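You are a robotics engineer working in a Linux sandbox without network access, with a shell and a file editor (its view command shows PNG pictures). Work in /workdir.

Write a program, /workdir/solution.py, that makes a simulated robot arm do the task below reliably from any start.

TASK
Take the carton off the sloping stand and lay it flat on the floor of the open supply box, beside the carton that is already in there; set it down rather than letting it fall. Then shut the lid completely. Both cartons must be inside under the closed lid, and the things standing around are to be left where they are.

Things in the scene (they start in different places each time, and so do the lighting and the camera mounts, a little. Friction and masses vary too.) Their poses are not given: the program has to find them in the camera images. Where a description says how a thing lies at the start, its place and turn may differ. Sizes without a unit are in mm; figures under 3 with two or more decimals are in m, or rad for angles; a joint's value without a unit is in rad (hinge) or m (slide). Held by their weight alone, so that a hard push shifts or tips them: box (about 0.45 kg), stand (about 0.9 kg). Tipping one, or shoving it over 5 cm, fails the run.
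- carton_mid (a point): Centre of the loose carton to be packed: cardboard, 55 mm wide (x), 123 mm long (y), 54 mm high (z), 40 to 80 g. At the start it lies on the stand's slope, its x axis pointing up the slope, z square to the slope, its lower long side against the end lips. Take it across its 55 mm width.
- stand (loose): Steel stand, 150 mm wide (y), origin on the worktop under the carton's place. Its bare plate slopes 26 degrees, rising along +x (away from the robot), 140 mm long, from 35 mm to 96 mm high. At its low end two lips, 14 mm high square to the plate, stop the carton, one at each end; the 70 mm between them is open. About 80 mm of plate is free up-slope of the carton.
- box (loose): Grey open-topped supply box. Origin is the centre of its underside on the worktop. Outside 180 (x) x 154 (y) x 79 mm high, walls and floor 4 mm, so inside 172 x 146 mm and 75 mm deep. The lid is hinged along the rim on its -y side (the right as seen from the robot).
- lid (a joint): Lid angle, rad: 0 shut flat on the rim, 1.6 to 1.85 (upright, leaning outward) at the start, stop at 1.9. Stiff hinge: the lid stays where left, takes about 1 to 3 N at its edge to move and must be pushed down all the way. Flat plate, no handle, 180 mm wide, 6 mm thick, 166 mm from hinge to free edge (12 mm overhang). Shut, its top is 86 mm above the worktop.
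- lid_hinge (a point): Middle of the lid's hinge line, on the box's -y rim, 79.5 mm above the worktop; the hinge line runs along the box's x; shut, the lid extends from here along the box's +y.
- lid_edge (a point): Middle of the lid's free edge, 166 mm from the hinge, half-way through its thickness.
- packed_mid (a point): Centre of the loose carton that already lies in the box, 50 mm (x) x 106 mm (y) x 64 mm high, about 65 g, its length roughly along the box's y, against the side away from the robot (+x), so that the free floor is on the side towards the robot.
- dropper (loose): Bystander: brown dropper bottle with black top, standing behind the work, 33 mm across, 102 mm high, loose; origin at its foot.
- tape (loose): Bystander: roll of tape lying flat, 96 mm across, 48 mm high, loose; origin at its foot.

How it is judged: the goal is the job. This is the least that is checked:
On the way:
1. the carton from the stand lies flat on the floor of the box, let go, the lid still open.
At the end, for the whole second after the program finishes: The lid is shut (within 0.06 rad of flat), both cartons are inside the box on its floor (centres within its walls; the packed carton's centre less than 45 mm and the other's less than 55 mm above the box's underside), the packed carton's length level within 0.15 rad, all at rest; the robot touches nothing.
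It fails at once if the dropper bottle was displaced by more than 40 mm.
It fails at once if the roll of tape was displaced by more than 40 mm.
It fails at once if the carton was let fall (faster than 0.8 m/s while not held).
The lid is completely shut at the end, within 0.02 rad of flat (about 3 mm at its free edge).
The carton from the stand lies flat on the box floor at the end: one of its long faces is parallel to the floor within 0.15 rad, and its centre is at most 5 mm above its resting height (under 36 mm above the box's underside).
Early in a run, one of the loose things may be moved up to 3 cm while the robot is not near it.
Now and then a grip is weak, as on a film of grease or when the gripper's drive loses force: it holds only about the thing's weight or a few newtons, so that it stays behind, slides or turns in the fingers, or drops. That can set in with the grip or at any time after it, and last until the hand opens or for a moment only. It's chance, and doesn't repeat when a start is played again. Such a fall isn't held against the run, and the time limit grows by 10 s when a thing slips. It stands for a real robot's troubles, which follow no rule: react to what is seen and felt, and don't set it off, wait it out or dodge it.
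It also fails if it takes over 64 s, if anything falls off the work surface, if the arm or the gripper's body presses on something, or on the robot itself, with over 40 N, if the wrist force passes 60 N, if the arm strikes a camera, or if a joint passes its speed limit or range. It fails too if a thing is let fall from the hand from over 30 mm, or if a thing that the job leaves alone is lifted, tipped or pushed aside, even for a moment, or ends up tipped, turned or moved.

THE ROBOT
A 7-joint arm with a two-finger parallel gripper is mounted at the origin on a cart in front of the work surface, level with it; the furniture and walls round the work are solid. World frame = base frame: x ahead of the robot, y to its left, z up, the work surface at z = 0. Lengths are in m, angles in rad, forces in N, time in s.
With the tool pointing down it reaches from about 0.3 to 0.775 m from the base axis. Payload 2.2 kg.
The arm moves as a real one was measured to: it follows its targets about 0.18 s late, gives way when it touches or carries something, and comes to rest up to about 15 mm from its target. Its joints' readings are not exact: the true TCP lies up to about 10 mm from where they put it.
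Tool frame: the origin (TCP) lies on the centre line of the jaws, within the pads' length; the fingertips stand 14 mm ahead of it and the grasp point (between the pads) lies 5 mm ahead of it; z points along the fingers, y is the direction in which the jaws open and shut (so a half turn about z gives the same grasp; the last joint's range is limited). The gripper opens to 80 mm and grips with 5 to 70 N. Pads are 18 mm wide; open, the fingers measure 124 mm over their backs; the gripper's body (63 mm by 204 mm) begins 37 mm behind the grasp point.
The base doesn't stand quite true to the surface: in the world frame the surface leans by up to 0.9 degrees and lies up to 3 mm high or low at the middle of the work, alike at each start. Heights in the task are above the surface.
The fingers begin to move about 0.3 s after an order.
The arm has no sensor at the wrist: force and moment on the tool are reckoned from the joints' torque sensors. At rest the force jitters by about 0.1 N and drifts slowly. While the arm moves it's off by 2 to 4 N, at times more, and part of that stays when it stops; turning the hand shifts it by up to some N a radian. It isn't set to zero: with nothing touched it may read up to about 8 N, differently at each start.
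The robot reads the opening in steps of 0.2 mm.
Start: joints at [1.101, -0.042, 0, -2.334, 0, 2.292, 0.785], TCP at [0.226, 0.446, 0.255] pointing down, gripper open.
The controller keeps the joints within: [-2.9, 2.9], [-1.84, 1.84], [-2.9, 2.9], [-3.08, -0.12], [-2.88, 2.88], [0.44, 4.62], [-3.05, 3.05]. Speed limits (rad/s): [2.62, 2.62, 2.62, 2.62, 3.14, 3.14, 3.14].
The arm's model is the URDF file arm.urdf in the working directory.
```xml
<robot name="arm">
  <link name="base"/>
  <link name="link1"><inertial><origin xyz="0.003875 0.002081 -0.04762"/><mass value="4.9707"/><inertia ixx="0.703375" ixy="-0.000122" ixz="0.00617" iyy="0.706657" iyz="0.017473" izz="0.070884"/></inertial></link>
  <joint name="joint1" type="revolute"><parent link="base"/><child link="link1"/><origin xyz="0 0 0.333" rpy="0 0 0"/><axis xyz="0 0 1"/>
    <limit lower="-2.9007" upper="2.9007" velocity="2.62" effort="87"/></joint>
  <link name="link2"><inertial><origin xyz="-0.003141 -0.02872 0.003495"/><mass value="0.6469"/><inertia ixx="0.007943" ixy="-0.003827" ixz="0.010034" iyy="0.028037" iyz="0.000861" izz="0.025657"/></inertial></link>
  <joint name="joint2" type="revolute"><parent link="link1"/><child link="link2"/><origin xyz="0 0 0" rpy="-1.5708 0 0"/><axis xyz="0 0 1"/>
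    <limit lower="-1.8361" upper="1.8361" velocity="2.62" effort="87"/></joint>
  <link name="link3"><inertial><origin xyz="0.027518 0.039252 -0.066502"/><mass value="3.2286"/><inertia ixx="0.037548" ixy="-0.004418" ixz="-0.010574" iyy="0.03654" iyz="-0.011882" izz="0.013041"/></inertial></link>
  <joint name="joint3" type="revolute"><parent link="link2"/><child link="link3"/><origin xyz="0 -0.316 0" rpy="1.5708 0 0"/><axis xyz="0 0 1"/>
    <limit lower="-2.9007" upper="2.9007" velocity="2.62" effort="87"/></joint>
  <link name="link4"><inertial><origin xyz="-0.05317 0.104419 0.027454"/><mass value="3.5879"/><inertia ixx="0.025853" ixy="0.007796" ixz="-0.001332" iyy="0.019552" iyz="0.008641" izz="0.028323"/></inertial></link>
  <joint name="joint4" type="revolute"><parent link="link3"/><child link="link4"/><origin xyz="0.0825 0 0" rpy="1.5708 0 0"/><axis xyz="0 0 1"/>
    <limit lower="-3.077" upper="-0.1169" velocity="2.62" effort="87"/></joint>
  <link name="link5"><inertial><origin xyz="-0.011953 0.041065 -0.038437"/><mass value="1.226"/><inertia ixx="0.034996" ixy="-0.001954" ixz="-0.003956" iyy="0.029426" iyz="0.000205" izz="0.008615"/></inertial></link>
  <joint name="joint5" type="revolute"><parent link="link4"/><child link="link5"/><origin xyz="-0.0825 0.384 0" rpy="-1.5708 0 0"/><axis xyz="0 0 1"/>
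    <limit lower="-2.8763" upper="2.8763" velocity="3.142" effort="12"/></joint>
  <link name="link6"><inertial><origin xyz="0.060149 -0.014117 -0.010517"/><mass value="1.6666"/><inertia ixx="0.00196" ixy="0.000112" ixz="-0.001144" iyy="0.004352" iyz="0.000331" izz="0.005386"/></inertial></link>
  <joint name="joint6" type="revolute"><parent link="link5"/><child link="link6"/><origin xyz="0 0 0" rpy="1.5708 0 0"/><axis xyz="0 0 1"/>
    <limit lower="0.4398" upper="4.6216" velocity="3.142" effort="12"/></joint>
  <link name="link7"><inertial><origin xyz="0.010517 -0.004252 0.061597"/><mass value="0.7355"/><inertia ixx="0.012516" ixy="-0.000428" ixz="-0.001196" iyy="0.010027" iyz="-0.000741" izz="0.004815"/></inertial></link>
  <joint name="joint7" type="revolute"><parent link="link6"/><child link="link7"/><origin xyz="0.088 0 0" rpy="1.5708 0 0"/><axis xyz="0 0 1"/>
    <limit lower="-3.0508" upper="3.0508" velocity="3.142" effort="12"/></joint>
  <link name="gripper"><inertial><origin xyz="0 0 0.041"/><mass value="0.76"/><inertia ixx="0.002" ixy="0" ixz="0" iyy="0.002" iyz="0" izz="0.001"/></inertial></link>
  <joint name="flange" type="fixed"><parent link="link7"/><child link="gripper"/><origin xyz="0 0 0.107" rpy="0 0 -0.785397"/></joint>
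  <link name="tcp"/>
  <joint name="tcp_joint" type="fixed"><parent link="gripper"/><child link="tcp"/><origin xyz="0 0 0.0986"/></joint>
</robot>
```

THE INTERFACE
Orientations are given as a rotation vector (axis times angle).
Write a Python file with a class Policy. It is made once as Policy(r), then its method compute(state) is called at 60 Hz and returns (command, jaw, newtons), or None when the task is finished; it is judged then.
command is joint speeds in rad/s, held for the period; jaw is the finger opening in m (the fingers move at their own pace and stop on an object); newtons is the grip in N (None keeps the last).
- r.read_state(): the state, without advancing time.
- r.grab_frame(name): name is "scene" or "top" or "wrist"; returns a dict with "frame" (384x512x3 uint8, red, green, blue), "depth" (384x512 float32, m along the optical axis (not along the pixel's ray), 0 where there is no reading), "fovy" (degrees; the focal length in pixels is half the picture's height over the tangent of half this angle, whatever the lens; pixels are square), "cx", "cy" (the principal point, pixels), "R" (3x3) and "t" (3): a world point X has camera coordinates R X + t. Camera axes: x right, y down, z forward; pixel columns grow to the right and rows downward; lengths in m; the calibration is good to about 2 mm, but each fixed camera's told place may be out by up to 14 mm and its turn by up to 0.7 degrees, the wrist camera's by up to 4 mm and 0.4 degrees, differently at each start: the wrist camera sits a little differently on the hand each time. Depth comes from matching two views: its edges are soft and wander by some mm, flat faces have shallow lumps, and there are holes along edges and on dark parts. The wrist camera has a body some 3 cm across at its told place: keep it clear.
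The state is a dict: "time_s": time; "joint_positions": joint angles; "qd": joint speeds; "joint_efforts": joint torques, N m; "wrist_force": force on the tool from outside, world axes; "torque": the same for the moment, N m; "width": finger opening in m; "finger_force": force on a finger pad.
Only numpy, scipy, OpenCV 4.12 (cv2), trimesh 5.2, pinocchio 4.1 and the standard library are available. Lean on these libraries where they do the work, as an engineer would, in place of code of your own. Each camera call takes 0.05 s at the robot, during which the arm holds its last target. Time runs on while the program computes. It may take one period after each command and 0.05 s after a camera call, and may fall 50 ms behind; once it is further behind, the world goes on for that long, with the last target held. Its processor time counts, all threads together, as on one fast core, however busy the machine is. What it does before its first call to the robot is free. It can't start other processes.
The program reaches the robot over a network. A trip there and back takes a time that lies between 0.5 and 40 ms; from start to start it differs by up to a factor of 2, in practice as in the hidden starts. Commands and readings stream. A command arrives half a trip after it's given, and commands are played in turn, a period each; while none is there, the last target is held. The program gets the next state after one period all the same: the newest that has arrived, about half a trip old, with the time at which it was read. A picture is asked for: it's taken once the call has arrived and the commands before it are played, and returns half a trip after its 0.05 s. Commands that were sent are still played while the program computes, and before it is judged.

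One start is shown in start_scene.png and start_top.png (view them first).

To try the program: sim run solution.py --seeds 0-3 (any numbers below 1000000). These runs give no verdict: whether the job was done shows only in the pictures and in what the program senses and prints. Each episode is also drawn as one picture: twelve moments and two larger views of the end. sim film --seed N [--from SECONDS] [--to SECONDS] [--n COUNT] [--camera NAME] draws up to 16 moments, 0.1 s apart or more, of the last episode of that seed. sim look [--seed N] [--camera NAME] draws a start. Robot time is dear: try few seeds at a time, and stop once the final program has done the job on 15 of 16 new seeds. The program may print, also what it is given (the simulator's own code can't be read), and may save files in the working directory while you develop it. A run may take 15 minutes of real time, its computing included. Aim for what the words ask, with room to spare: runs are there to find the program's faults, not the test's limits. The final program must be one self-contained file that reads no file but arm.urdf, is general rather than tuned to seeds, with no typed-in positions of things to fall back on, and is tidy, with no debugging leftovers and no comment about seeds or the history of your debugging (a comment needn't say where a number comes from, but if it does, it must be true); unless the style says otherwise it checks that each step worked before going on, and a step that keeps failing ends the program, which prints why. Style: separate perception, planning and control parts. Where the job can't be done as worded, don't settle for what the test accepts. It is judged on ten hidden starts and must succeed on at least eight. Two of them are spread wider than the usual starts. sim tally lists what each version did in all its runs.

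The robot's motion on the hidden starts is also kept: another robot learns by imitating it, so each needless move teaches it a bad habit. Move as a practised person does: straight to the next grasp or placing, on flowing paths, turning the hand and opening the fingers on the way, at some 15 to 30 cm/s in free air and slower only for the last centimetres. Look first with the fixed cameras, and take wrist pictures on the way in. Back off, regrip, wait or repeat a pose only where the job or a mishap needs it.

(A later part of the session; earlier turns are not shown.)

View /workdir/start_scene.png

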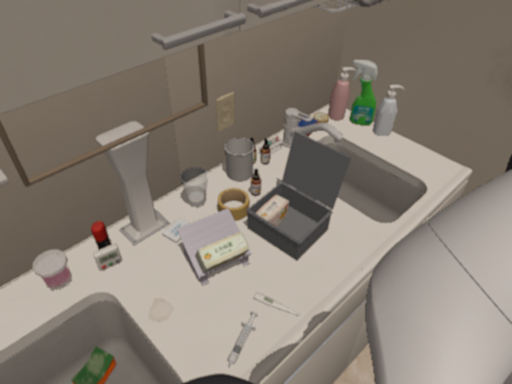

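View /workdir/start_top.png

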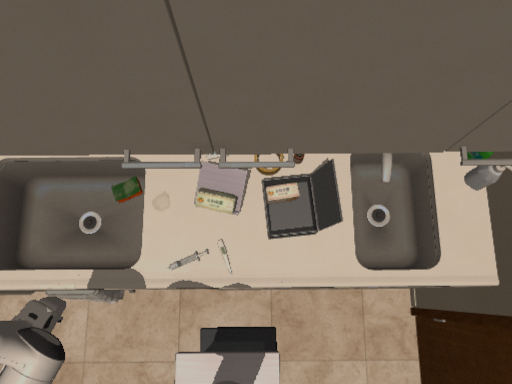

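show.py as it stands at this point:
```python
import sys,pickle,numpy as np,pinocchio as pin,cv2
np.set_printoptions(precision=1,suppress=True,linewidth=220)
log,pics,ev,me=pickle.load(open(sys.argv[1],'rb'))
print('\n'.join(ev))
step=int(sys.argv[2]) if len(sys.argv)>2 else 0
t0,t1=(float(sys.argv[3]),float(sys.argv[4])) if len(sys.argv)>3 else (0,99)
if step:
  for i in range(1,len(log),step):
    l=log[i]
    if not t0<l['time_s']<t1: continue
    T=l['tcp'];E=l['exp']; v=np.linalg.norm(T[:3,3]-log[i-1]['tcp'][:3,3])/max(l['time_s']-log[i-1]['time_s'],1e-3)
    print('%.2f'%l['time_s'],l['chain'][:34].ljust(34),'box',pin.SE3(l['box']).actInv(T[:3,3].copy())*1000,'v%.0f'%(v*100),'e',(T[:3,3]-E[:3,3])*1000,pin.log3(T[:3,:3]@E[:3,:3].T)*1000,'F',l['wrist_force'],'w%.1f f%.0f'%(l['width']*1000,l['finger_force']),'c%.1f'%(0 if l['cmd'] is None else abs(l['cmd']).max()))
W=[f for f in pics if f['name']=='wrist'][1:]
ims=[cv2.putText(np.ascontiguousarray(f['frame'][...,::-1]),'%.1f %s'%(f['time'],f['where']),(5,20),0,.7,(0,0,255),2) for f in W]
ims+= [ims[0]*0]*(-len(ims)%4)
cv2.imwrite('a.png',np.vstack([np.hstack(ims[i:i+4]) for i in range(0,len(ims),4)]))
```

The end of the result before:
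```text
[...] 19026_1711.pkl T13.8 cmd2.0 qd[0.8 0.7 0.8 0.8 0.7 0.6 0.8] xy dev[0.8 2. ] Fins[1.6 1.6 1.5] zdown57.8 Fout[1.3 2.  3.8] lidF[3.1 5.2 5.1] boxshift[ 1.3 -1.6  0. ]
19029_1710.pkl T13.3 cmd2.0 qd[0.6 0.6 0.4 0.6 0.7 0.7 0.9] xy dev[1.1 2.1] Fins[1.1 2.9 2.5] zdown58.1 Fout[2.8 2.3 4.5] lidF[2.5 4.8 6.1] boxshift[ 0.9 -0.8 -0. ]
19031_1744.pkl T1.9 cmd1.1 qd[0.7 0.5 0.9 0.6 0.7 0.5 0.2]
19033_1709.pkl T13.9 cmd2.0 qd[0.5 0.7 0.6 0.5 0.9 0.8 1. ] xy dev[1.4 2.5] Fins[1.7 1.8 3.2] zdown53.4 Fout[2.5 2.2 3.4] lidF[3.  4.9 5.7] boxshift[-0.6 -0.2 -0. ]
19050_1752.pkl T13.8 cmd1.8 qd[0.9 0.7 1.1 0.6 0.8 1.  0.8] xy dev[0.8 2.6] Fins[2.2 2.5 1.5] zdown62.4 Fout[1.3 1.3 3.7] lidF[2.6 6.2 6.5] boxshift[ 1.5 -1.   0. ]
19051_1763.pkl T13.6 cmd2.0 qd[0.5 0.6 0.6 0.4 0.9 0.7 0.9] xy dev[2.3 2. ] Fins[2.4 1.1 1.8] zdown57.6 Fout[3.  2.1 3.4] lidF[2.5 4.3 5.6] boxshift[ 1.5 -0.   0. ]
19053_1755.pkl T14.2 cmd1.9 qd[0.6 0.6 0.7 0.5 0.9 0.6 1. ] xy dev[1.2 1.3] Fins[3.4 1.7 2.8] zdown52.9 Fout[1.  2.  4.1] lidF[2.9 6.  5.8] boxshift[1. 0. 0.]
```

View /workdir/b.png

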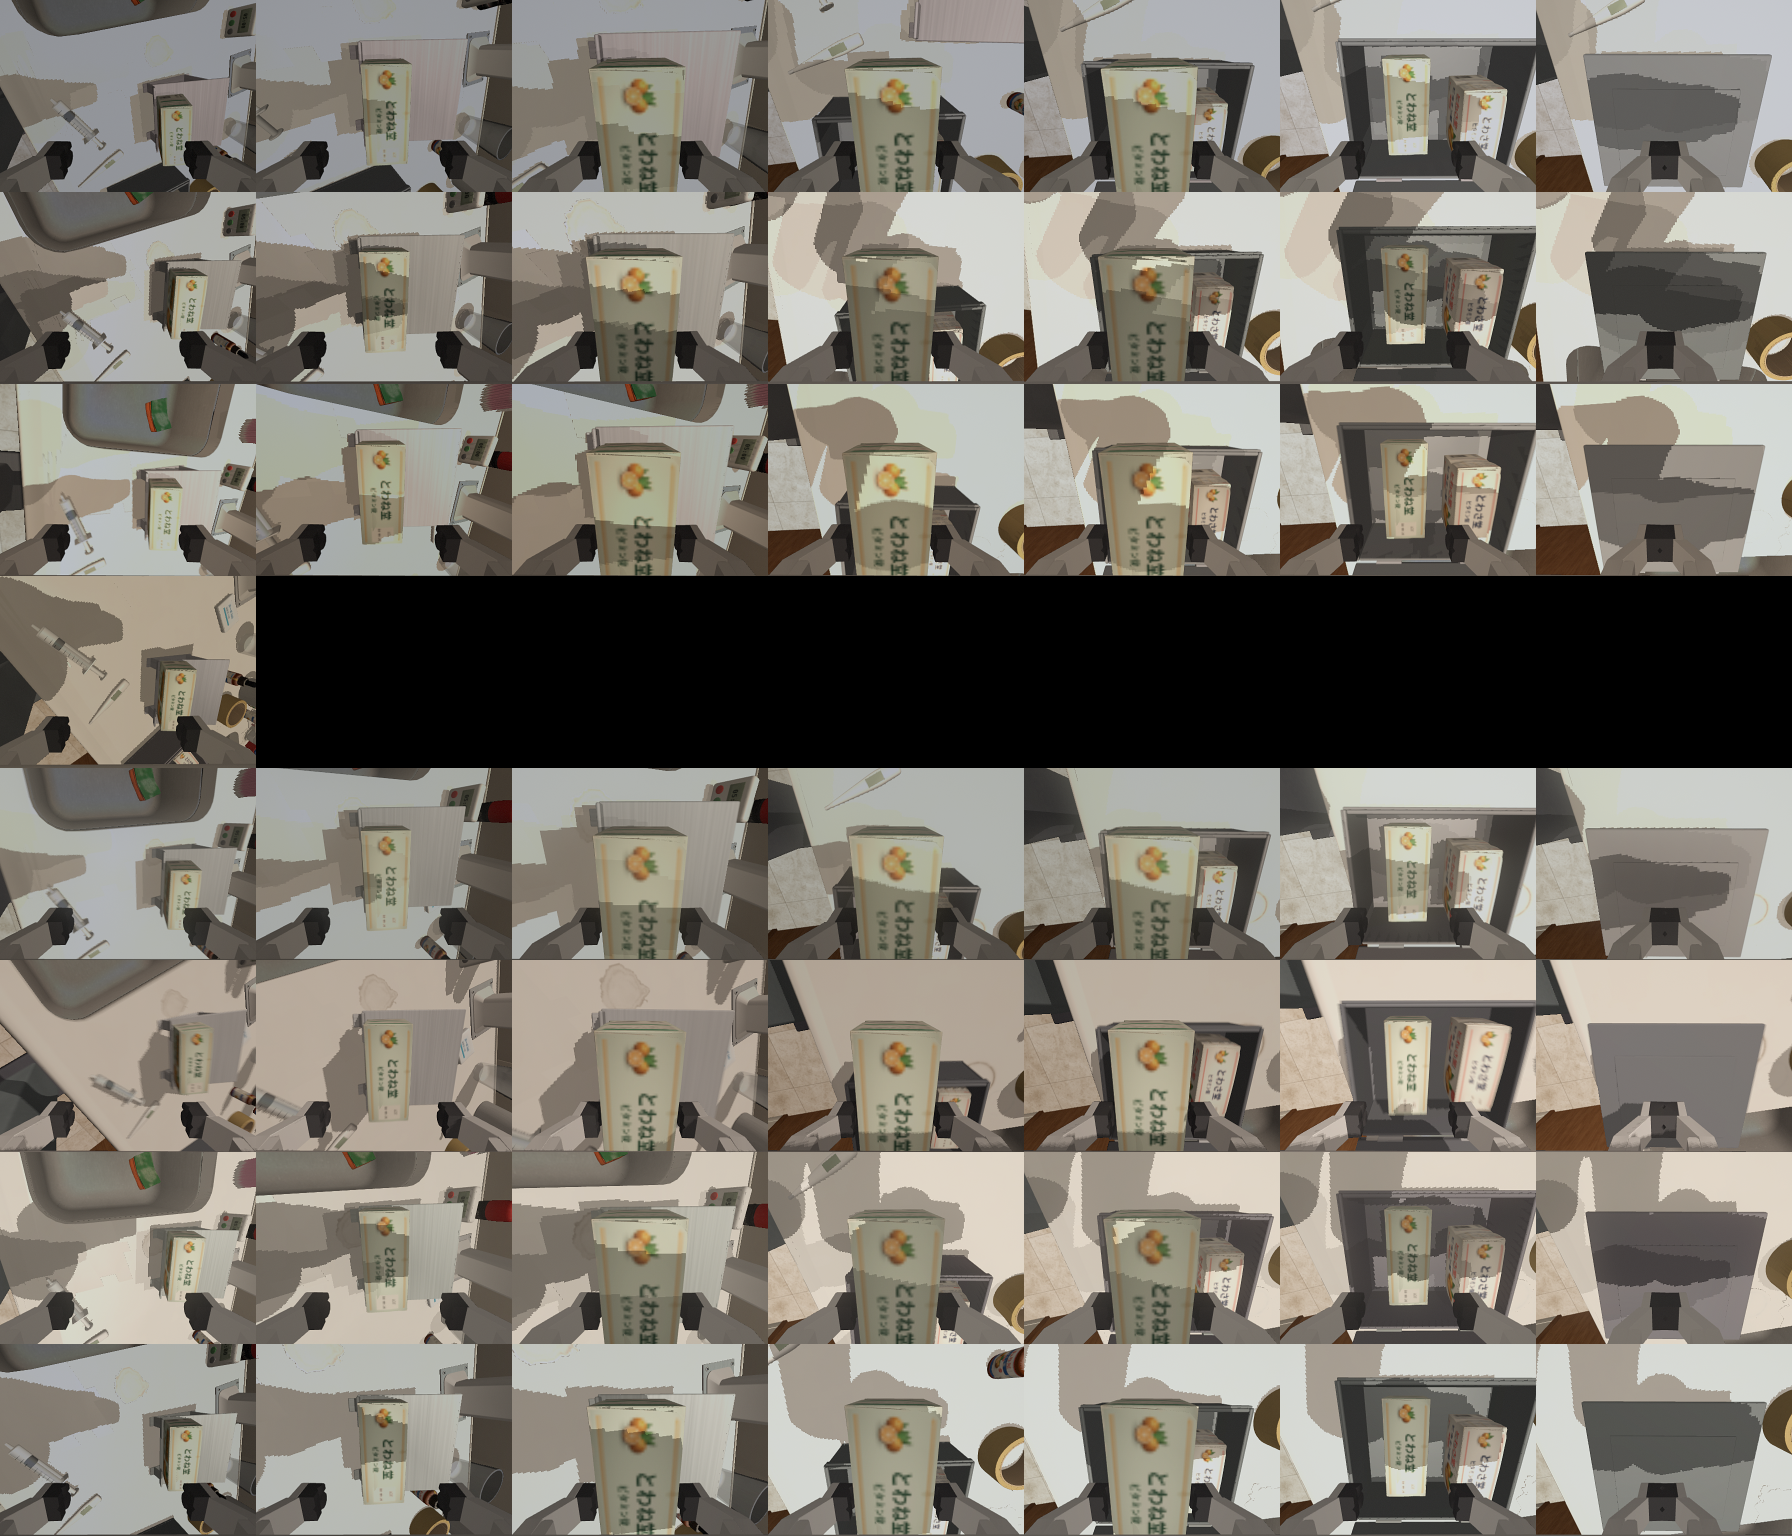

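```bash
cd /workdir; cat > rp.py <<'E'
import pickle,glob,sys,numpy as np, solution as S, pinocchio as pin, cv2
np.set_printoptions(precision=1,suppress=True,linewidth=200)
def s(M): return 'None' if M is None else '%s %s'%(M.translation*1000,pin.rpy.matrixToRpy(M.rotation)*1000)
def load(fn):
    log,pics,ev,me=pickle.load(open(fn,'rb')); P=S.Policy(None); P.arm.start(log[0]); cam=S.wrist_view(pics[0],P.arm.tcp.rotation@me).camera; tc=cam.actInv(P.arm.tcp)
    def view(f):
        v=S.wrist_view(f,0); v=S.wrist_view(f,(v.camera*tc).rotation@me); T=v.camera*tc
        return v,T,v.without(T*S.pose((0,0,-.02)),(.035,.075,.038))
    return log,pics,ev,view
E
python - <<'E'
from rp import *
log,pics,ev,view=load('d/r_19031_1744.pkl'); print('\n'.join(ev)); sc=S.Scene(); sc.survey(S.fixed_view(pics[1])); v,T,al=view(pics[-1]); print(sc.update_carton(v,al,.13),s(sc.carton))
g=sc.carton*S.hand_down((0,0,.022)); O=v.points[al]; O=O[~S.inside(sc.carton,S.CARTON/2+.004,O)]
H=np.array([o for o in O if S.hand_hits(g,.08,o[None])]); print(S.to_local(g,H)*1000); print(S.to_local(T,H)*1000)
E
for f in d/r_19033_1709.pkl d/r_19050_1752.pkl d/r_19053_1755.pkl; do python show.py $f 6 2.4 4.3|cut -c1-230; done
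```

```text
0.00 survey cpu126 tcp[226.5 446.1 255.5] C[549.5 -11.4  74. ][   0.  -453.8 -420. ] B[ 482.1 -235.2   -0. ][ -0.   -0.  165.5] P[48.7  4.3 36. ][ 0. -0. 52.] lid1.820 HNone
1.89 approach cpu48 tcp[437.8 110.1 206.7] C[644.3 -46.4  65. ][  15.4 -449.3 -434.8] B[ 497.1 -250.2   -9. ][ -0.   -0.  165.5] P[48.7  4.3 36. ][ 0. -0. 52.] lid1.820 HNone
True [644.3 -46.4  65. ] [  15.4 -449.3 -434.8]
[[  33.6 -104.9  -55.3]
 [  29.6 -104.4  -54.5]
 [  32.  -102.4  -60.2]
 [  32.2  -99.2  -60.5]
 [  32.2  -95.8  -60.4]
 [  32.5  -92.7  -60.9]
 [  32.7  -89.4  -61.2]
 [  33.1  -86.4  -61.9]
 [  33.1  -83.1  -61.8]
 [  33.2  -79.8  -61.9]
 [  33.4  -76.7  -62.3]
 [  33.5  -73.4  -62.3]
 [  33.6  -70.2  -62.3]
 [  33.7  -67.   -62.5]
 [  33.9  -63.9  -62.8]
 [  34.   -60.7  -62.8]
 [  33.3  -56.6  -60.9]
 [  26.9 -104.6  -56.9]
 [  28.7 -102.3  -61. ]
 [  28.8  -99.   -61.1]
 [  28.7  -95.5  -60.5]
 [  28.9  -92.3  -60.8]
 [  29.2  -89.1  -61.4]
 [  29.4  -85.9  -61.6]
 [  29.4  -82.6  -61.6]
 [  29.3  -79.2  -61.2]
 [  29.7  -76.1  -61.9]
 [  30.   -73.   -62.4]
 [  29.8  -69.5  -61.8]
 [  30.   -66.4  -62.3]
 [  30.3  -63.3  -62.6]
 [  30.5  -60.3  -63.1]
 [  23.3 -104.4  -57.1]
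 [  24.9 -101.9  -60.7]
 [  25.   -98.5  -60.6]
 [  25.3  -95.3  -61.2]
 [  25.3  -92.   -61.1]
 [  25.3  -88.6  -61. ]
 [  25.3  -85.2  -60.7]
 [  25.8  -82.2  -61.6]
 [  25.9  -78.9  -61.6]
 [  26.   -75.6  -61.7]
 [  26.   -72.3  -61.6]
 [  26.3  -69.2  -62.2]
 [  26.5  -66.1  -62.5]
 [  26.8  -62.9  -62.9]
 [  26.8  -59.6  -62.8]
 [  20.1 -104.4  -58.3]
 [  21.1 -101.5  -60.3]
 [  21.3  -98.2  -60.7]
 [  21.4  -94.9  -60.8]
 [  21.6  -91.6  -61. ]
 [  21.7  -88.3  -61.1]
 [  21.9  -85.   -61.3]
 [  22.1  -81.8  -61.5]
 [  22.4  -78.7  -62.2]
 [  22.4  -75.3  -62. ]
 [  22.5  -71.9  -61.9]
 [  22.8  -68.8  -62.4]
 [  22.9  -65.6  -62.6]
 [  22.7  -62.1  -62. ]
 [  23.   -59.   -62.4]
 [  16.1 -103.9  -57.9]
 [  17.2 -101.1  -60. ]
 [  17.7  -97.9  -60.8]
 [  17.8  -94.5  -60.9]
 [  17.9  -91.2  -60.9]
 [  18.   -87.9  -61. ]
 [  18.3  -84.7  -61.5]
 [  18.4  -81.4  -61.6]
 [  18.7  -78.2  -62. ]
 [  18.8  -74.9  -62.1]
 [  18.9  -71.6  -62.1]
 [  19.1  -68.3  -62.3]
 [  19.2  -65.1  -62.5]
 [  19.4  -61.8  -62.6]
 [  19.4  -58.5  -62.5]
 [  12.6 -103.8  -58.5]
 [  13.4 -100.7  -60. ]
 [  13.9  -97.5  -60.8]
 [  14.3  -94.3  -61.4]
 [  13.9  -90.7  -60.6]
 [  14.4  -87.6  -61.3]
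 [  14.9  -84.5  -62.2]
 [  14.7  -81.   -61.7]
 [  15.   -77.8  -62. ]
 [  14.7  -74.2  -61.4]
 [  15.2  -71.1  -62.2]
 [  15.7  -68.1  -63. ]
 [  15.5  -64.6  -62.5]
 [  15.6  -61.3  -62.5]
 [  15.4  -57.7  -61.9]
 [   8.9 -103.5  -58.8]
 [   9.6 -100.4  -60. ]
 [  10.   -97.2  -60.7]
 [  10.1  -93.8  -60.6]
 [  10.2  -90.4  -60.7]
 [  11.2  -87.5  -62.5]
 [  10.9  -83.9  -61.7]
 [  10.7  -80.4  -61.1]
 [  10.9  -77.1  -61.5]
 [  11.4  -74.   -62.2]
 [  11.5  -70.7  -62.3]
 [  11.6  -67.3  -62.3]
 [  11.7  -64.1  -62.4]
 [  11.7  -60.7  -62.3]
 [  11.6  -57.2  -61.9]
 [   5.3 -103.3  -59.3]
 [   5.7 -100.   -59.8]
 [   6.1  -96.8  -60.5]
 [   6.4  -93.5  -61. ]
 [   6.5  -90.   -60.8]
 [   6.9  -86.8  -61.5]
 [   7.   -83.5  -61.5]
 [   7.1  -80.1  -61.7]
 [   7.4  -76.8  -61.9]
 [   7.6  -73.5  -62.2]
 [   7.9  -70.3  -62.5]
 [   7.6  -66.7  -61.9]
 [   8.1  -63.7  -62.7]
 [   8.   -60.2  -62.3]
 [   7.8  -56.6  -61.8]
 [   1.7 -103.1  -59.8]
 [   2.   -99.8  -60.3]
 [   2.1  -96.3  -60.2]
 [   2.3  -92.9  -60.4]
 [   2.8  -89.8  -61.2]
 [   3.1  -86.5  -61.6]
 [   2.8  -82.8  -60.9]
 [   3.4  -79.8  -61.8]
 [   3.5  -76.4  -61.8]
 [   3.3  -72.8  -61.3]
 [   3.7  -69.6  -61.9]
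 [   4.2  -66.6  -62.7]
 [   4.2  -63.1  -62.4]
 [   4.1  -59.6  -62.2]
 [  -2.2 -102.8  -59.8]
 [  -1.7  -99.5  -60.5]
 [  -1.8  -96.   -60.3]
 [  -1.7  -92.6  -60.3]
 [  -1.   -89.4  -61.4]
 [  -0.9  -86.   -61.3]
 [  -0.7  -82.6  -61.5]
 [  -0.6  -79.2  -61.6]
 [  -0.7  -75.7  -61.2]
 [  -0.7  -72.2  -61.1]
 [  -0.2  -69.1  -61.9]
 [  -0.1  -65.7  -61.9]
 [   0.3  -62.5  -62.4]
 [   0.3  -59.1  -62.3]
 [  -6.4 -102.4  -59.5]
 [  -5.7  -99.2  -60.6]
 [  -5.5  -95.7  -60.6]
 [  -5.2  -92.4  -61. ]
 [  -5.   -89.   -61.3]
 [  -4.8  -85.6  -61.5]
 [  -4.8  -82.1  -61.3]
 [  -4.8  -78.6  -61.1]
 [  -4.5  -75.3  -61.4]
 [  -4.6  -71.8  -61.2]
 [  -4.   -68.7  -62. ]
 [  -4.   -65.2  -61.9]
 [  -3.6  -62.   -62.3]
 [  -3.7  -58.5  -62. ]
 [ -13.4 -104.4  -54.6]
 [ -10.1 -102.2  -59.9]
 [  -9.7  -98.8  -60.5]
 [  -9.2  -95.5  -61.2]
 [  -9.4  -91.9  -60.7]
 [  -9.4  -88.4  -60.4]
 [  -9.   -85.1  -61.1]
 [  -8.8  -81.7  -61.2]
 [  -8.7  -78.2  -61.3]
 [  -8.3  -74.9  -61.6]
 [  -8.4  -71.4  -61.4]
 [  -8.   -68.2  -62. ]
 [  -8.   -64.6  -61.7]
 [  -7.8  -61.3  -61.9]
 [  -8.   -57.7  -61.4]
 [ -16.1 -104.6  -56.8]
 [ -13.9 -101.9  -60.3]
 [ -13.5  -98.6  -60.8]
 [ -13.3  -95.1  -61. ]
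 [ -13.1  -91.7  -61.1]
 [ -13.2  -88.1  -60.9]
 [ -13.   -84.6  -61. ]
 [ -12.6  -81.4  -61.5]
 [ -12.7  -77.8  -61.2]
 [ -12.6  -74.3  -61.2]
 [ -12.1  -71.1  -61.9]
 [ -11.9  -67.7  -62. ]
 [ -11.8  -64.3  -62. ]
 [ -11.8  -60.8  -61.9]
 [ -19.4 -104.6  -58.1]
 [ -18.  -101.6  -60.3]
 [ -17.5  -98.2  -60.9]
 [ -17.5  -94.7  -60.8]
 [ -17.7  -91.   -60.3]
 [ -17.3  -87.7  -60.8]
 [ -16.8  -84.3  -61.3]
 [ -17.   -80.7  -60.9]
 [ -16.6  -77.4  -61.4]
 [ -16.7  -73.8  -61.1]
 [ -16.2  -70.5  -61.7]
 [ -16.   -67.1  -61.8]
 [ -16.1  -63.6  -61.6]
 [ -15.8  -60.2  -61.9]
 [ -23.4 -104.4  -58.4]
 [ -22.4 -101.1  -59.9]
 [ -21.9  -97.8  -60.5]
 [ -21.6  -94.3  -60.7]
 [ -21.2  -90.9  -61.1]
 [ -21.1  -87.4  -61.1]
 [ -21.3  -83.7  -60.7]
 [ -20.7  -80.5  -61.5]
 [ -26.9 -104.3  -59.4]
 [ -26.5 -100.8  -59.9]
 [ -26.2  -97.3  -60.3]
 [ -26.1  -93.8  -60.2]
 [ -25.6  -90.4  -60.8]
 [ -25.5  -86.9  -60.8]
 [ -25.4  -83.3  -60.7]
 [ -25.2  -79.8  -60.9]
 [ -31.3 -103.9  -59.1]
 [ -30.5 -100.5  -60.2]
 [ -30.3  -97.   -60.3]
 [ -29.9  -93.5  -60.7]
 [ -29.6  -90.1  -61. ]
 [ -29.6  -86.4  -60.8]
 [ -29.7  -82.8  -60.6]
 [ -35.  -100.1  -59.8]
 [ -34.4  -96.7  -60.4]
 [ -34.3  -93.1  -60.5]
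 [ -33.6  -89.7  -61.3]
 [ -33.9  -86.   -60.6]]
[[-24.5  66.  155.8]
 [-28.5  66.5 156.5]
 [-26.1  68.3 150.8]
 [-25.9  71.5 150.4]
 [-25.9  74.9 150.4]
 [-25.6  78.  149.7]
 [-25.4  81.2 149.3]
 [-25.1  84.3 148.5]
 [-25.1  87.6 148.4]
 [-25.   90.8 148.3]
 [-24.8  93.9 147.8]
 [-24.7  97.2 147.6]
 [-24.7 100.4 147.5]
 [-24.5 103.6 147.2]
 [-24.3 106.7 146.7]
 [-24.3 109.9 146.6]
 [-25.  114.1 148.4]
 [-31.2  66.2 154.2]
 [-29.4  68.4 150. ]
 [-29.3  71.7 149.8]
 [-29.5  75.2 150.2]
 [-29.3  78.4 149.8]
 [-29.   81.5 149.1]
 [-28.8  84.7 148.7]
 [-28.8  88.1 148.7]
 [-28.9  91.5 148.9]
 [-28.5  94.5 148.1]
 [-28.3  97.6 147.5]
 [-28.4 101.1 147.9]
 [-28.2 104.2 147.4]
 [-28.  107.3 146.9]
 [-27.7 110.3 146.3]
 [-34.8  66.4 154. ]
 [-33.1  68.8 150.3]
 [-33.1  72.1 150.2]
 [-32.8  75.3 149.6]
 [-32.8  78.7 149.5]
 [-32.8  82.  149.5]
 [-32.8  85.4 149.6]
 [-32.4  88.4 148.6]
 [-32.3  91.7 148.5]
 [-32.3  95.  148.3]
 [-32.2  98.3 148.2]
 [-31.9 101.4 147.5]
 [-31.7 104.5 147.1]
 [-31.5 107.6 146.6]
 [-31.5 110.9 146.6]
 [-38.   66.4 152.7]
 [-37.   69.2 150.6]
 [-36.8  72.4 150.1]
 [-36.7  75.8 149.9]
 [-36.5  79.  149.6]
 [-36.4  82.3 149.3]
 [-36.3  85.6 149. ]
 [-36.1  88.8 148.7]
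 [-35.7  91.9 147.9]
 [-35.8  95.3 148. ]
 [-35.7  98.6 147.9]
 [-35.5 101.7 147.3]
 [-35.3 104.9 147. ]
 [-35.5 108.5 147.4]
 [-35.3 111.6 146.9]
 [-42.   66.8 153.2]
 [-40.9  69.6 151. ]
 [-40.4  72.7 150. ]
 [-40.4  76.1 149.8]
 [-40.3  79.4 149.6]
 [-40.2  82.7 149.4]
 [-39.9  85.9 148.8]
 [-39.8  89.2 148.6]
 [-39.5  92.4 148.1]
 [-39.4  95.7 147.8]
 [-39.3  99.  147.7]
 [-39.2 102.2 147.3]
 [-39.  105.5 147.1]
 [-38.9 108.7 146.8]
 [-38.9 112.  146.8]
 [-45.5  66.9 152.5]
 [-44.7  69.9 150.9]
 [-44.2  73.1 150. ]
 [-43.8  76.2 149.2]
 [-44.2  79.9 150. ]
 [-43.8  83.  149.1]
 [-43.3  86.1 148.1]
 [-43.5  89.6 148.5]
 [-43.2  92.8 148. ]
 [-43.5  96.4 148.5]
 [-43.   99.4 147.6]
 [-42.5 102.4 146.6]
 [-42.8 106.  147.1]
 [-42.7 109.3 146.9]
 [-42.9 112.8 147.3]
 [-49.2  67.1 152.2]
 [-48.5  70.2 150.9]
 [-48.1  73.4 150.1]
 [-48.   76.8 150. ]
 [-47.9  80.2 149.8]
 [-47.   83.  147.9]
 [-47.3  86.6 148.6]
 [-47.5  90.2 149. ]
 [-47.3  93.4 148.5]
 [-46.8  96.5 147.6]
 [-46.7  99.8 147.4]
 [-46.7 103.2 147.3]
 [-46.5 106.4 147.1]
 [-46.5 109.8 147.1]
 [-46.6 113.4 147.3]
 [-52.8  67.3 151.7]
 [-52.4  70.6 151.1]
 [-52.   73.8 150.2]
 [-51.7  77.1 149.6]
 [-51.7  80.5 149.7]
 [-51.3  83.7 148.9]
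 [-51.2  87.1 148.7]
 [-51.   90.4 148.4]
 [-50.8  93.7 148.1]
 [-50.6  97.  147.7]
 [-50.4 100.2 147.2]
 [-50.6 103.8 147.7]
 [-50.2 106.8 146.8]
 [-50.3 110.3 147. ]
 [-50.5 113.9 147.4]
 [-56.4  67.5 151.1]
 [-56.1  70.8 150.6]
 [-56.   74.2 150.5]
 [-55.9  77.6 150.2]
 [-55.3  80.8 149.2]
 [-55.1  84.1 148.8]
 [-55.4  87.7 149.3]
 [-54.8  90.8 148.2]
 [-54.7  94.1 148.1]
 [-54.9  97.8 148.5]
 [-54.5 100.9 147.8]
 [-54.  103.9 146.8]
 [-54.1 107.4 147. ]
 [-54.1 110.9 147.1]
 [-60.3  67.8 151.2]
 [-59.8  71.  150.3]
 [-59.9  74.6 150.4]
 [-59.8  78.  150.2]
 [-59.1  81.1 149. ]
 [-59.1  84.5 149. ]
 [-58.9  87.9 148.7]
 [-58.8  91.3 148.5]
 [-58.9  94.8 148.7]
 [-58.9  98.3 148.7]
 [-58.4 101.4 147.8]
 [-58.3 104.8 147.6]
 [-58.  107.9 147. ]
 [-58.  111.4 147. ]
 [-64.5  68.2 151.4]
 [-63.8  71.3 150.2]
 [-63.7  74.8 150.1]
 [-63.3  78.1 149.5]
 [-63.1  81.5 149.1]
 [-62.9  84.9 148.8]
 [-62.9  88.4 148.8]
 [-63.   91.9 148.9]
 [-62.7  95.2 148.5]
 [-62.8  98.7 148.6]
 [-62.2 101.8 147.7]
 [-62.2 105.3 147.6]
 [-61.9 108.5 147.1]
 [-62.  112.  147.2]
 [-71.5  66.3 156.4]
 [-68.2  68.4 151. ]
 [-67.8  71.7 150.2]
 [-67.3  75.  149.5]
 [-67.5  78.6 149.8]
 [-67.6  82.1 149.9]
 [-67.1  85.4 149.2]
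 [-67.   88.8 148.9]
 [-66.8  92.2 148.7]
 [-66.5  95.5 148.2]
 [-66.6  99.1 148.4]
 [-66.2 102.3 147.6]
 [-66.3 105.8 147.8]
 [-66.1 109.2 147.4]
 [-66.3 112.8 147.8]
 [-74.2  66.  154.2]
 [-72.   68.6 150.5]
 [-71.6  71.9 150. ]
 [-71.4  75.4 149.6]
 [-71.3  78.8 149.4]
 [-71.3  82.4 149.5]
 [-71.2  85.8 149.3]
 [-70.7  89.1 148.6]
 [-70.9  92.7 148.8]
 [-70.8  96.2 148.7]
 [-70.3  99.3 147.8]
 [-70.2 102.8 147.6]
 [-70.  106.2 147.4]
 [-70.1 109.7 147.4]
 [-77.5  65.9 152.8]
 [-76.   68.9 150.5]
 [-75.6  72.2 149.8]
 [-75.6  75.8 149.8]
 [-75.8  79.5 150.2]
 [-75.4  82.8 149.5]
 [-75.   86.1 148.9]
 [-75.2  89.8 149.2]
 [-74.8  93.  148.5]
 [-74.9  96.7 148.7]
 [-74.4  99.9 148. ]
 [-74.3 103.3 147.7]
 [-74.3 106.8 147.8]
 [-74.1 110.2 147.4]
 [-81.5  66.2 152.5]
 [-80.5  69.3 151. ]
 [-80.   72.7 150.2]
 [-79.7  76.2 149.8]
 [-79.4  79.5 149.3]
 [-79.3  83.1 149.2]
 [-79.5  86.7 149.5]
 [-78.9  90.  148.6]
 [-85.   66.2 151.6]
 [-84.6  69.6 150.9]
 [-84.3  73.1 150.4]
 [-84.2  76.7 150.4]
 [-83.7  80.  149.6]
 [-83.6  83.6 149.5]
 [-83.6  87.1 149.4]
 [-83.4  90.6 149.1]
 [-89.4  66.6 151.8]
 [-88.6  69.9 150.6]
 [-88.4  73.4 150.4]
 [-88.1  76.9 149.8]
 [-87.7  80.3 149.3]
 [-87.8  84.  149.4]
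 [-87.8  87.6 149.5]
 [-93.1  70.3 150.9]
 [-92.5  73.8 150.2]
 [-92.4  77.3 150. ]
 [-91.8  80.6 149.1]
 [-92.1  84.4 149.6]]
0.00 survey cpu297 tcp[226.5 446.1 255.5] C[623.4 161.8  74. ][  -0.  -453.8    0. ] B[ 468.1 -187.     0. ][   0.     0.  -154.2] P[42.  -5.5 36. ][ 0.   0.  -6.1] lid1.782 HNone
1.73 approach cpu40 tcp[479.1 237.1 209.8] C[637.4 157.7  82.8][  19.6 -519.   -15.9] B[ 477.9 -189.     8.8][   0.     0.  -154.2] P[42.  -5.5 36. ][ 0.   0.  -6.1] lid1.782 HNone
2.41 pick cpu18 tcp[587.1 159.7 167.2] C[637.2 155.1  83.2][  19.1 -506.4  -18.8] B[ 477.9 -189.     8.8][   0.     0.  -154.2] P[42.  -5.5 36. ][ 0.   0.  -6.1] lid1.782 HNone
4.03 check_hold cpu22 tcp[618.4 155.1 129. ] C[637.2 155.1  83.2][  19.1 -506.4  -18.8] B[ 477.9 -189.     8.8][   0.     0.  -154.2] P[42.  -5.5 36. ][ 0.   0.  -6.1] lid1.782 H[-2.2  0.  25.1][3136.2   -0.  1570.8]
5.73 carry cpu26 tcp[475.7 -99.6 169.7] C[637.2 155.1  83.2][  19.1 -506.4  -18.8] B[ 483.3 -197.2    9.7][  -7.7  -14.2 -156.3] P[42.  -5.5 36. ][ 0.   0.  -6.1] lid1.782 H[-2.1  0.  25.1][3136.2   -0.  1570.8]
6.41 carry cpu26 tcp[ 451.  -166.5  167.6] C[637.2 155.1  83.2][  19.1 -506.4  -18.8] B[ 482.5 -199.2    9.7][ -13.1  -13.1 -153. ] P[ 47.  -10.9  36. ][-0. -0. 35.] lid1.782 H[-2.2  0.  25.1][3136.5   -0.  1570.8]
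9.56 withdraw cpu28 tcp[ 450.8 -189.3  149.3] C[ 452.9 -193.3   41.4][  -4.4  -55.3 -175.8] B[ 482.2 -199.6    9.5][ -13.6  -13.5 -155.2] P[ 47.  -10.9  36. ][-0. -0. 35.] lid1.782 HNone
13.95 shut_lid cpu14 tcp[ 474.8 -163.2  164.7] C[ 452.9 -193.3   41.4][  -4.4  -55.3 -175.8] B[ 482.2 -199.6    9.5][ -13.6  -13.5 -155.2] P[ 47.  -10.9  36. ][-0. -0. 35.] lid-0.007 HNone
2.52 pack/pick/move/wait                box [ 61.3 360.3 147. ] v11 e [ 0.7 -0.6 -2.7] [  5.2   3.5 -14.2] F [-2.6  1.5 -0.6] w80.0 f0 c0.5
2.62 pack/pick/move/wait                box [ 65.7 360.7 139.2] v8 e [-0.5 -0.  -2.1] [  4.    6.4 -13.4] F [-2.8  0.5 -0.2] w80.0 f0 c0.3
2.72 pack/pick/move/wait                box [ 70.3 361.6 132.9] v8 e [-1.   0.4  0.1] [  5.1   5.5 -12.2] F [-2.6  1.1  0.8] w80.0 f0 c0.4
2.82 pack/pick/move/wait                box [ 76.  362.2 125.6] v10 e [-0.7  0.5  2. ] [  5.8   3.7 -10.9] F [-2.   0.9  0.9] w80.0 f0 c0.3
2.92 pack/pick/wait                     box [ 82.  362.4 116.4] v11 e [-0.3  0.3  2.4] [ 5.2  3.7 -9.7] F [-1.6  1.7  1. ] w80.0 f0 c0.1
3.02 pack/pick/wait                     box [ 87.3 362.3 106.9] v10 e [-0.1  0.   1.4] [ 4.   4.5 -8.4] F [-0.9  0.9  0.1] w80.0 f0 c0.1
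3.12 pack/pick/wait                     box [ 90.5 362.1 100. ] v6 e [-0.4 -0.2  0.6] [ 3.3  4.  -6.9] F [-0.9  0.8 -0.1] w80.0 f0 c0.0
3.22 pack/pick/wait                     box [ 91.8 361.9  96.9] v2 e [-0.9 -0.5  0.9] [ 2.8  2.2 -5.5] F [-0.7  1.5 -0.5] w78.9 f0 c0.1
3.32 pack/pick/wait                     box [ 92.  361.8  96.4] v0 e [-1.6 -0.6  1.9] [ 2.2  1.3 -4.8] F [-1.2  1.6 -0.3] w70.7 f0 c0.0
3.42 pack/pick/wait                     box [ 92.1 361.9  96.5] v0 e [-1.8 -0.5  2.6] [ 2.   0.8 -4.3] F [-1.1  1.4 -0.5] w61.0 f0 c0.0
3.52 pack/lift/move/wait                box [ 92.2 361.9  96.6] v0 e [-1.8 -0.4  2.8] [ 1.7  0.7 -3.7] F [-1.2  1.1 -0.4] w55.0 f30 c0.0
3.62 pack/lift/move/wait                box [ 92.2 361.9  96.6] v0 e [-1.9 -0.4  2.9] [ 1.6  0.7 -3.4] F [-1.2  1.1 -0.6] w55.0 f30 c0.7
3.72 pack/lift/move/wait                box [ 92.2 362.   96.6] v0 e [-1.5 -0.4  2.2] [ 1.5  0.6 -3.1] F [-1.5  1.1 -0.8] w55.2 f18 c0.4
3.82 pack/lift/move/wait                box [ 91.7 362.3  98.5] v4 e [-0.2  0.   0.8] [ 2.7 -0.8 -2.8] F [ 0.   0.7 -3.4] w55.2 f18 c0.5
3.92 pack/check_hold/wait               box [ 89.2 362.3 105.1] v9 e [0.2 0.5 0.1] [ 4.3 -3.9 -1.8] F [-0.1 -0.2 -3.5] w55.2 f18 c0.5
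4.02 pack/check_hold/wait               box [ 86.3 361.7 117.5] v15 e [-0.4  0.4  0.4] [ 4.1 -4.2 -1.5] F [-0.5  2.  -3. ] w55.2 f18 c0.3
4.17 pack/carry/move/wait               box [ 83.7 360.5 143.5] v17 e [-0.9  0.8  3.7] [ 4.2 -1.7 -0.8] F [-1.8  0.6 -2. ] w55.2 f18 c0.7
4.27 pack/carry/move/wait               box [ 82.3 357.1 156.5] v12 e [-0.5  1.3  5.7] [ 4.7 -2.9  0.8] F [-0.5  1.6 -0.3] w55.2 f18 c0.5
0.00 survey cpu124 tcp[226.5 446.1 255.5] C[557.8 134.   74. ][   0.  -453.8 -480.1] B[ 476.3 -299.3    0. ][   0.     0.  -179.3] P[48.4  9.7 36. ][ 0.  -0.  28.3] lid1.788 HNone
1.49 approach cpu29 tcp[426.  245.3 203.4] C[574.4 148.   82.1][  28.1 -499.4 -358.8] B[ 487.9 -292.3    8.1][   0.     0.  -179.3] P[48.4  9.7 36. ][ 0.  -0.  28.3] lid1.788 HNone
2.18 pick cpu18 tcp[528.  165.4 165.3] C[575.1 146.   82.3][   6.8 -503.5 -318.7] B[ 487.9 -292.3    8.1][   0.     0.  -179.3] P[48.4  9.7 36. ][ 0.  -0.  28.3] lid1.788 HNone
3.82 check_hold cpu22 tcp[558.4 151.3 127.7] C[575.1 146.   82.3][   6.8 -503.5 -318.7] B[ 487.9 -292.3    8.1][   0.     0.  -179.3] P[48.4  9.7 36. ][ 0.  -0.  28.3] lid1.788 H[-0.8  0.  24.8][3137.1   -0.  1570.8]
5.84 carry cpu23 tcp[ 476.4 -197.1  170.6] C[575.1 146.   82.3][   6.8 -503.5 -318.7] B[ 488.8 -301.5   12.4][ -18.4  -18.4 -194.1] P[49.3  5.6 36. ][  0.    0.  -11.3] lid1.788 H[-0.8  0.  24.8][3137.1   -0.  1570.8]
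6.50 carry cpu23 tcp[ 461.5 -268.6  168.9] C[575.1 146.   82.3][   6.8 -503.5 -318.7] B[ 488.1 -303.5   11.5][ -22.2  -16.4 -190.1] P[49.3  5.7 36. ][  0.    0.  -15.6] lid1.788 H[-1.4  0.  30.5][-3139.1    -0.   1570.8]
9.06 withdraw cpu25 tcp[ 457.7 -293.   149.7] C[ 460.9 -297.5   42.6][ -13.7  -59.8 -210.3] B[ 488.  -303.5   10.9][ -21.4  -16.1 -189.8] P[49.3  5.7 36. ][  0.    0.  -15.6] lid1.788 HNone
13.82 shut_lid cpu13 tcp[ 482.1 -266.5  165.9] C[ 460.9 -297.5   42.6][ -13.7  -59.8 -210.3] B[ 488.  -303.5   10.9][ -21.4  -16.1 -189.8] P[49.3  5.7 36. ][  0.    0.  -15.6] lid-0.012 HNone
2.45 pack/pick/move/wait                box [-27.3 452.9 135.1] v7 e [ 0.5 -0.4 -2.2] [ -0.1   1.  -16.6] F [-2.7  1.1  0.8] w80.0 f0 c0.5
2.55 pack/pick/move/wait                box [-23.  453.2 129.2] v8 e [-0.   0.8  0.4] [  4.    0.9 -12.5] F [-3.2  1.   0.1] w80.0 f0 c0.5
2.65 pack/pick/move/wait                box [-17.4 452.4 121.9] v10 e [0.1 0.9 2.5] [ 5.7  0.3 -6.1] F [-3.   1.   0.2] w80.0 f0 c0.3
2.75 pack/pick/wait                     box [-11.5 450.5 112.9] v11 e [0.5 0.2 2.8] [ 3.9  0.4 -1. ] F [-3.2  1.6 -0.5] w80.0 f0 c0.1
2.85 pack/pick/wait                     box [ -6.9 448.7 104.1] v9 e [ 0.6 -0.7  1.8] [ 2.6  0.7 -0.2] F [-2.5  1.4 -0.5] w80.0 f0 c0.1
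2.95 pack/pick/wait                     box [ -4.5 447.5  98.3] v5 e [ 0.2 -1.2  0.9] [ 3.5  0.7 -3.5] F [-2.3  1.5  0. ] w80.0 f0 c0.2
3.05 pack/pick/wait                     box [ -4.  447.   96.1] v1 e [-0.6 -1.2  1.1] [ 4.7  0.7 -6.4] F [-2.3  1.7  0.1] w76.0 f0 c0.1
3.15 pack/pick/wait                     box [ -4. 447.  96.] v0 e [-1.1 -1.   2. ] [ 4.9  0.6 -6.9] F [-2.4  1.6  0.1] w66.7 f0 c0.1
3.25 pack/pick/wait                     box [ -3.9 447.   96. ] v0 e [-1.2 -0.9  2.4] [ 5.   0.5 -7.1] F [-2.7  1.6  0. ] w56.8 f0 c0.0
3.35 pack/lift/move/wait                box [ -4. 447.  96.] v0 e [-1.3 -0.9  2.5] [ 4.6  0.6 -6.4] F [-2.6  1.5 -0.2] w55.0 f30 c0.2
3.45 pack/lift/move/wait                box [ -4. 447.  96.] v0 e [-1.2 -0.9  2.3] [ 4.1  0.8 -5.4] F [-2.6  1.8 -0.2] w55.0 f30 c0.6
3.55 pack/lift/move/wait                box [ -4.  447.6  96.5] v2 e [-0.2 -0.6  1.1] [ 4.4 -0.  -4.7] F [-2.3  1.1 -1.2] w55.0 f30 c0.5
3.65 pack/lift/move/wait                box [ -5.2 448.8 100.5] v7 e [ 1.1  0.  -0.2] [ 6.1 -3.7 -3.7] F [-1.8  1.  -2.5] w55.0 f30 c0.6
3.75 pack/check_hold/wait               box [ -8.  449.2 109.9] v12 e [ 1.   0.  -0.6] [ 6.9 -6.  -3.3] F [-1.9  1.6 -3.8] w55.0 f30 c0.5
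3.91 pack/carry/move/wait               box [-11.5 448.8 136.1] v18 e [-0.2  0.2  0.5] [ 7.2 -2.9 -3.3] F [-3.2  1.7 -2.3] w55.0 f30 c0.7
4.01 pack/carry/move/wait               box [-13.2 447.9 151.4] v13 e [-1.1  1.5  4.1] [11.6  0.3 -1.4] F [-2.6  2.3 -1.6] w55.0 f30 c1.0
4.11 pack/carry/move/wait               box [-13.4 441.4 160.7] v12 e [-0.6  2.3  5.7] [10.6 -1.7  2.3] F [-2.6  3.1 -0.2] w55.0 f30 c0.7
4.21 pack/carry/move/wait               box [-14.  426.2 163. ] v18 e [-0.7  1.1  4.2] [ 4.6 -1.1  6.1] F [-2.2  2.6 -0.3] w55.0 f30 c0.7
0.00 survey cpu126 tcp[226.5 446.1 255.5] C[654.7  76.3  74. ][   0.  -453.8 -240. ] B[ 561.8 -230.5    0. ][   0.     0.  -196.4] P[ 76.9 -44.   36. ][  0.    0.  -20.8] lid1.712 HNone
1.89 approach cpu30 tcp[515.4 172.9 206.2] C[661.4  90.8  81.9][  16.9 -506.1 -201.9] B[ 566.5 -223.2    7.9][   0.     0.  -196.4] P[ 76.9 -44.   36. ][  0.    0.  -20.8] lid1.712 HNone
2.54 pick cpu42 tcp[613.9 100.1 169.5] C[661.5  88.2  82.8][  14.4 -502.2 -202.5] B[ 566.5 -223.2    7.9][   0.     0.  -196.4] P[ 76.9 -44.   36. ][  0.    0.  -20.8] lid1.712 HNone
4.15 check_hold cpu10 tcp[643.8  91.8 127.3] C[661.5  88.2  82.8][  14.4 -502.2 -202.5] B[ 566.5 -223.2    7.9][   0.     0.  -196.4] P[ 76.9 -44.   36. ][  0.    0.  -20.8] lid1.712 H[-0.3  0.  24.3][3137.    -0.  1570.8]
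5.58 carry cpu31 tcp[ 572.8 -131.8  169.1] C[661.5  88.2  82.8][  14.4 -502.2 -202.5] B[ 568.7 -230.4    9.3][ -14.   -11.6 -198.2] P[ 76.9 -44.   36. ][  0.    0.  -20.8] lid1.712 H[-0.4  0.  25.3][3136.5   -0.  1570.8]
6.22 carry cpu24 tcp[ 555.8 -200.3  166.4] C[661.5  88.2  82.8][  14.4 -502.2 -202.5] B[ 568.3 -231.9    8.7][ -18.4   -9.9 -197.3] P[ 49.5 -15.9  36. ][  0.    0.  -13.1] lid1.712 H[-0.4  0.  25.3][3137.2   -0.  1570.8]
9.68 withdraw cpu28 tcp[ 538.5 -223.2  146. ] C[ 539.6 -224.6   40.8][ -12.3  -52.5 -199.2] B[ 567.8 -232.7    8.6][ -19.1   -9.9 -197.6] P[ 49.5 -15.9  36. ][  0.    0.  -13.1] lid1.712 HNone
14.23 shut_lid cpu16 tcp[ 563.6 -196.5  163.4] C[ 539.6 -224.6   40.8][ -12.3  -52.5 -199.2] B[ 567.8 -232.7    8.6][ -19.1   -9.9 -197.6] P[ 49.5 -15.9  36. ][  0.    0.  -13.1] lid-0.005 HNone
2.49 pack/pick/move/wait                box [-21.3 327.3 167.4] v16 e [ 3.2 -0.3  1.6] [ 4.1 -6.2  0.6] F [ 2.   2.9 -0. ] w80.0 f0 c0.3
2.65 pack/pick/move/wait                box [ -9.9 324.5 148.6] v12 e [ 1.3 -1.6 -1.8] [ 3.4 -2.  -7.5] F [ 0.4  1.6 -0.8] w80.0 f0 c0.5
2.75 pack/pick/move/wait                box [ -6.  324.  139.7] v8 e [-0.3 -1.6 -2.3] [  3.    2.3 -11.8] F [ 0.7  1.9 -0.8] w80.0 f0 c0.3
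2.85 pack/pick/move/wait                box [ -1.9 324.6 133.1] v8 e [-1.1 -0.8 -0.2] [  4.4   2.8 -11.9] F [ 1.   2.1 -0.2] w80.0 f0 c0.4
2.95 pack/pick/move/wait                box [  3.7 325.3 126.4] v9 e [-0.8  0.1  2.4] [ 5.6  1.2 -9.7] F [ 1.6  2.6 -0. ] w80.0 f0 c0.3
3.05 pack/pick/wait                     box [  9.9 325.  117.9] v11 e [-0.2  0.2  3.5] [ 5.3  0.6 -7.8] F [ 1.6  1.4 -0.2] w80.0 f0 c0.1
3.15 pack/pick/wait                     box [ 15.4 324.  108.5] v10 e [ 0.1 -0.4  2.5] [ 4.   1.1 -6.8] F [ 1.6  1.2 -0.4] w80.0 f0 c0.1
3.25 pack/pick/wait                     box [ 18.8 322.8 100.9] v7 e [-0.1 -1.2  1. ] [ 2.9  1.3 -6.1] F [ 0.7  2.  -0.5] w80.0 f0 c0.1
3.35 pack/pick/wait                     box [ 20.1 322.2  96.9] v3 e [-0.7 -1.5  0.4] [ 2.3  0.9 -5.3] F [ 0.3  1.8 -0. ] w79.3 f0 c0.1
3.45 pack/pick/wait                     box [ 20.1 322.2  96.1] v0 e [-1.5 -1.3  1. ] [ 1.9  0.8 -4.9] F [0.1 1.8 0.3] w71.6 f0 c0.0
3.55 pack/pick/wait                     box [ 20.5 322.4  96.5] v0 e [-1.4 -1.1  1.9] [ 2.  -0.1 -4.7] F [-0.1  2.4 -0.1] w61.9 f0 c0.0
3.65 pack/lift/move/wait                box [ 20.7 322.6  96.7] v0 e [-1.3 -0.9  2.3] [ 2.  -0.6 -4.3] F [ 0.2  2.2 -0.6] w55.0 f30 c0.0
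3.75 pack/lift/move/wait                box [ 20.6 322.6  96.6] v0 e [-1.3 -0.8  2.3] [ 1.7 -0.5 -3.7] F [ 0.2  2.2 -1. ] w55.0 f30 c0.8
3.85 pack/lift/move/wait                box [ 20.6 322.7  96.7] v0 e [-1.  -0.8  1.7] [ 1.4 -0.5 -3. ] F [ 0.3  2.  -1. ] w55.0 f30 c0.5
3.95 pack/lift/move/wait                box [ 20.1 323.5  98.5] v4 e [ 0.4 -0.3  0.1] [ 2.6 -2.  -2.2] F [ 0.5  2.1 -2.6] w55.0 f30 c0.5
4.05 pack/check_hold/wait               box [ 17.6 324.2 105.7] v10 e [ 0.7  0.4 -0.7] [ 4.1 -5.3 -1.1] F [ 0.4  2.3 -3.4] w55.0 f30 c0.5
4.15 pack/carry/move/wait               box [ 14.3 324.1 119.4] v16 e [-0.2  0.5 -0.3] [ 4.  -5.6 -1. ] F [ 0.1  2.1 -3.5] w55.0 f30 c0.8
```

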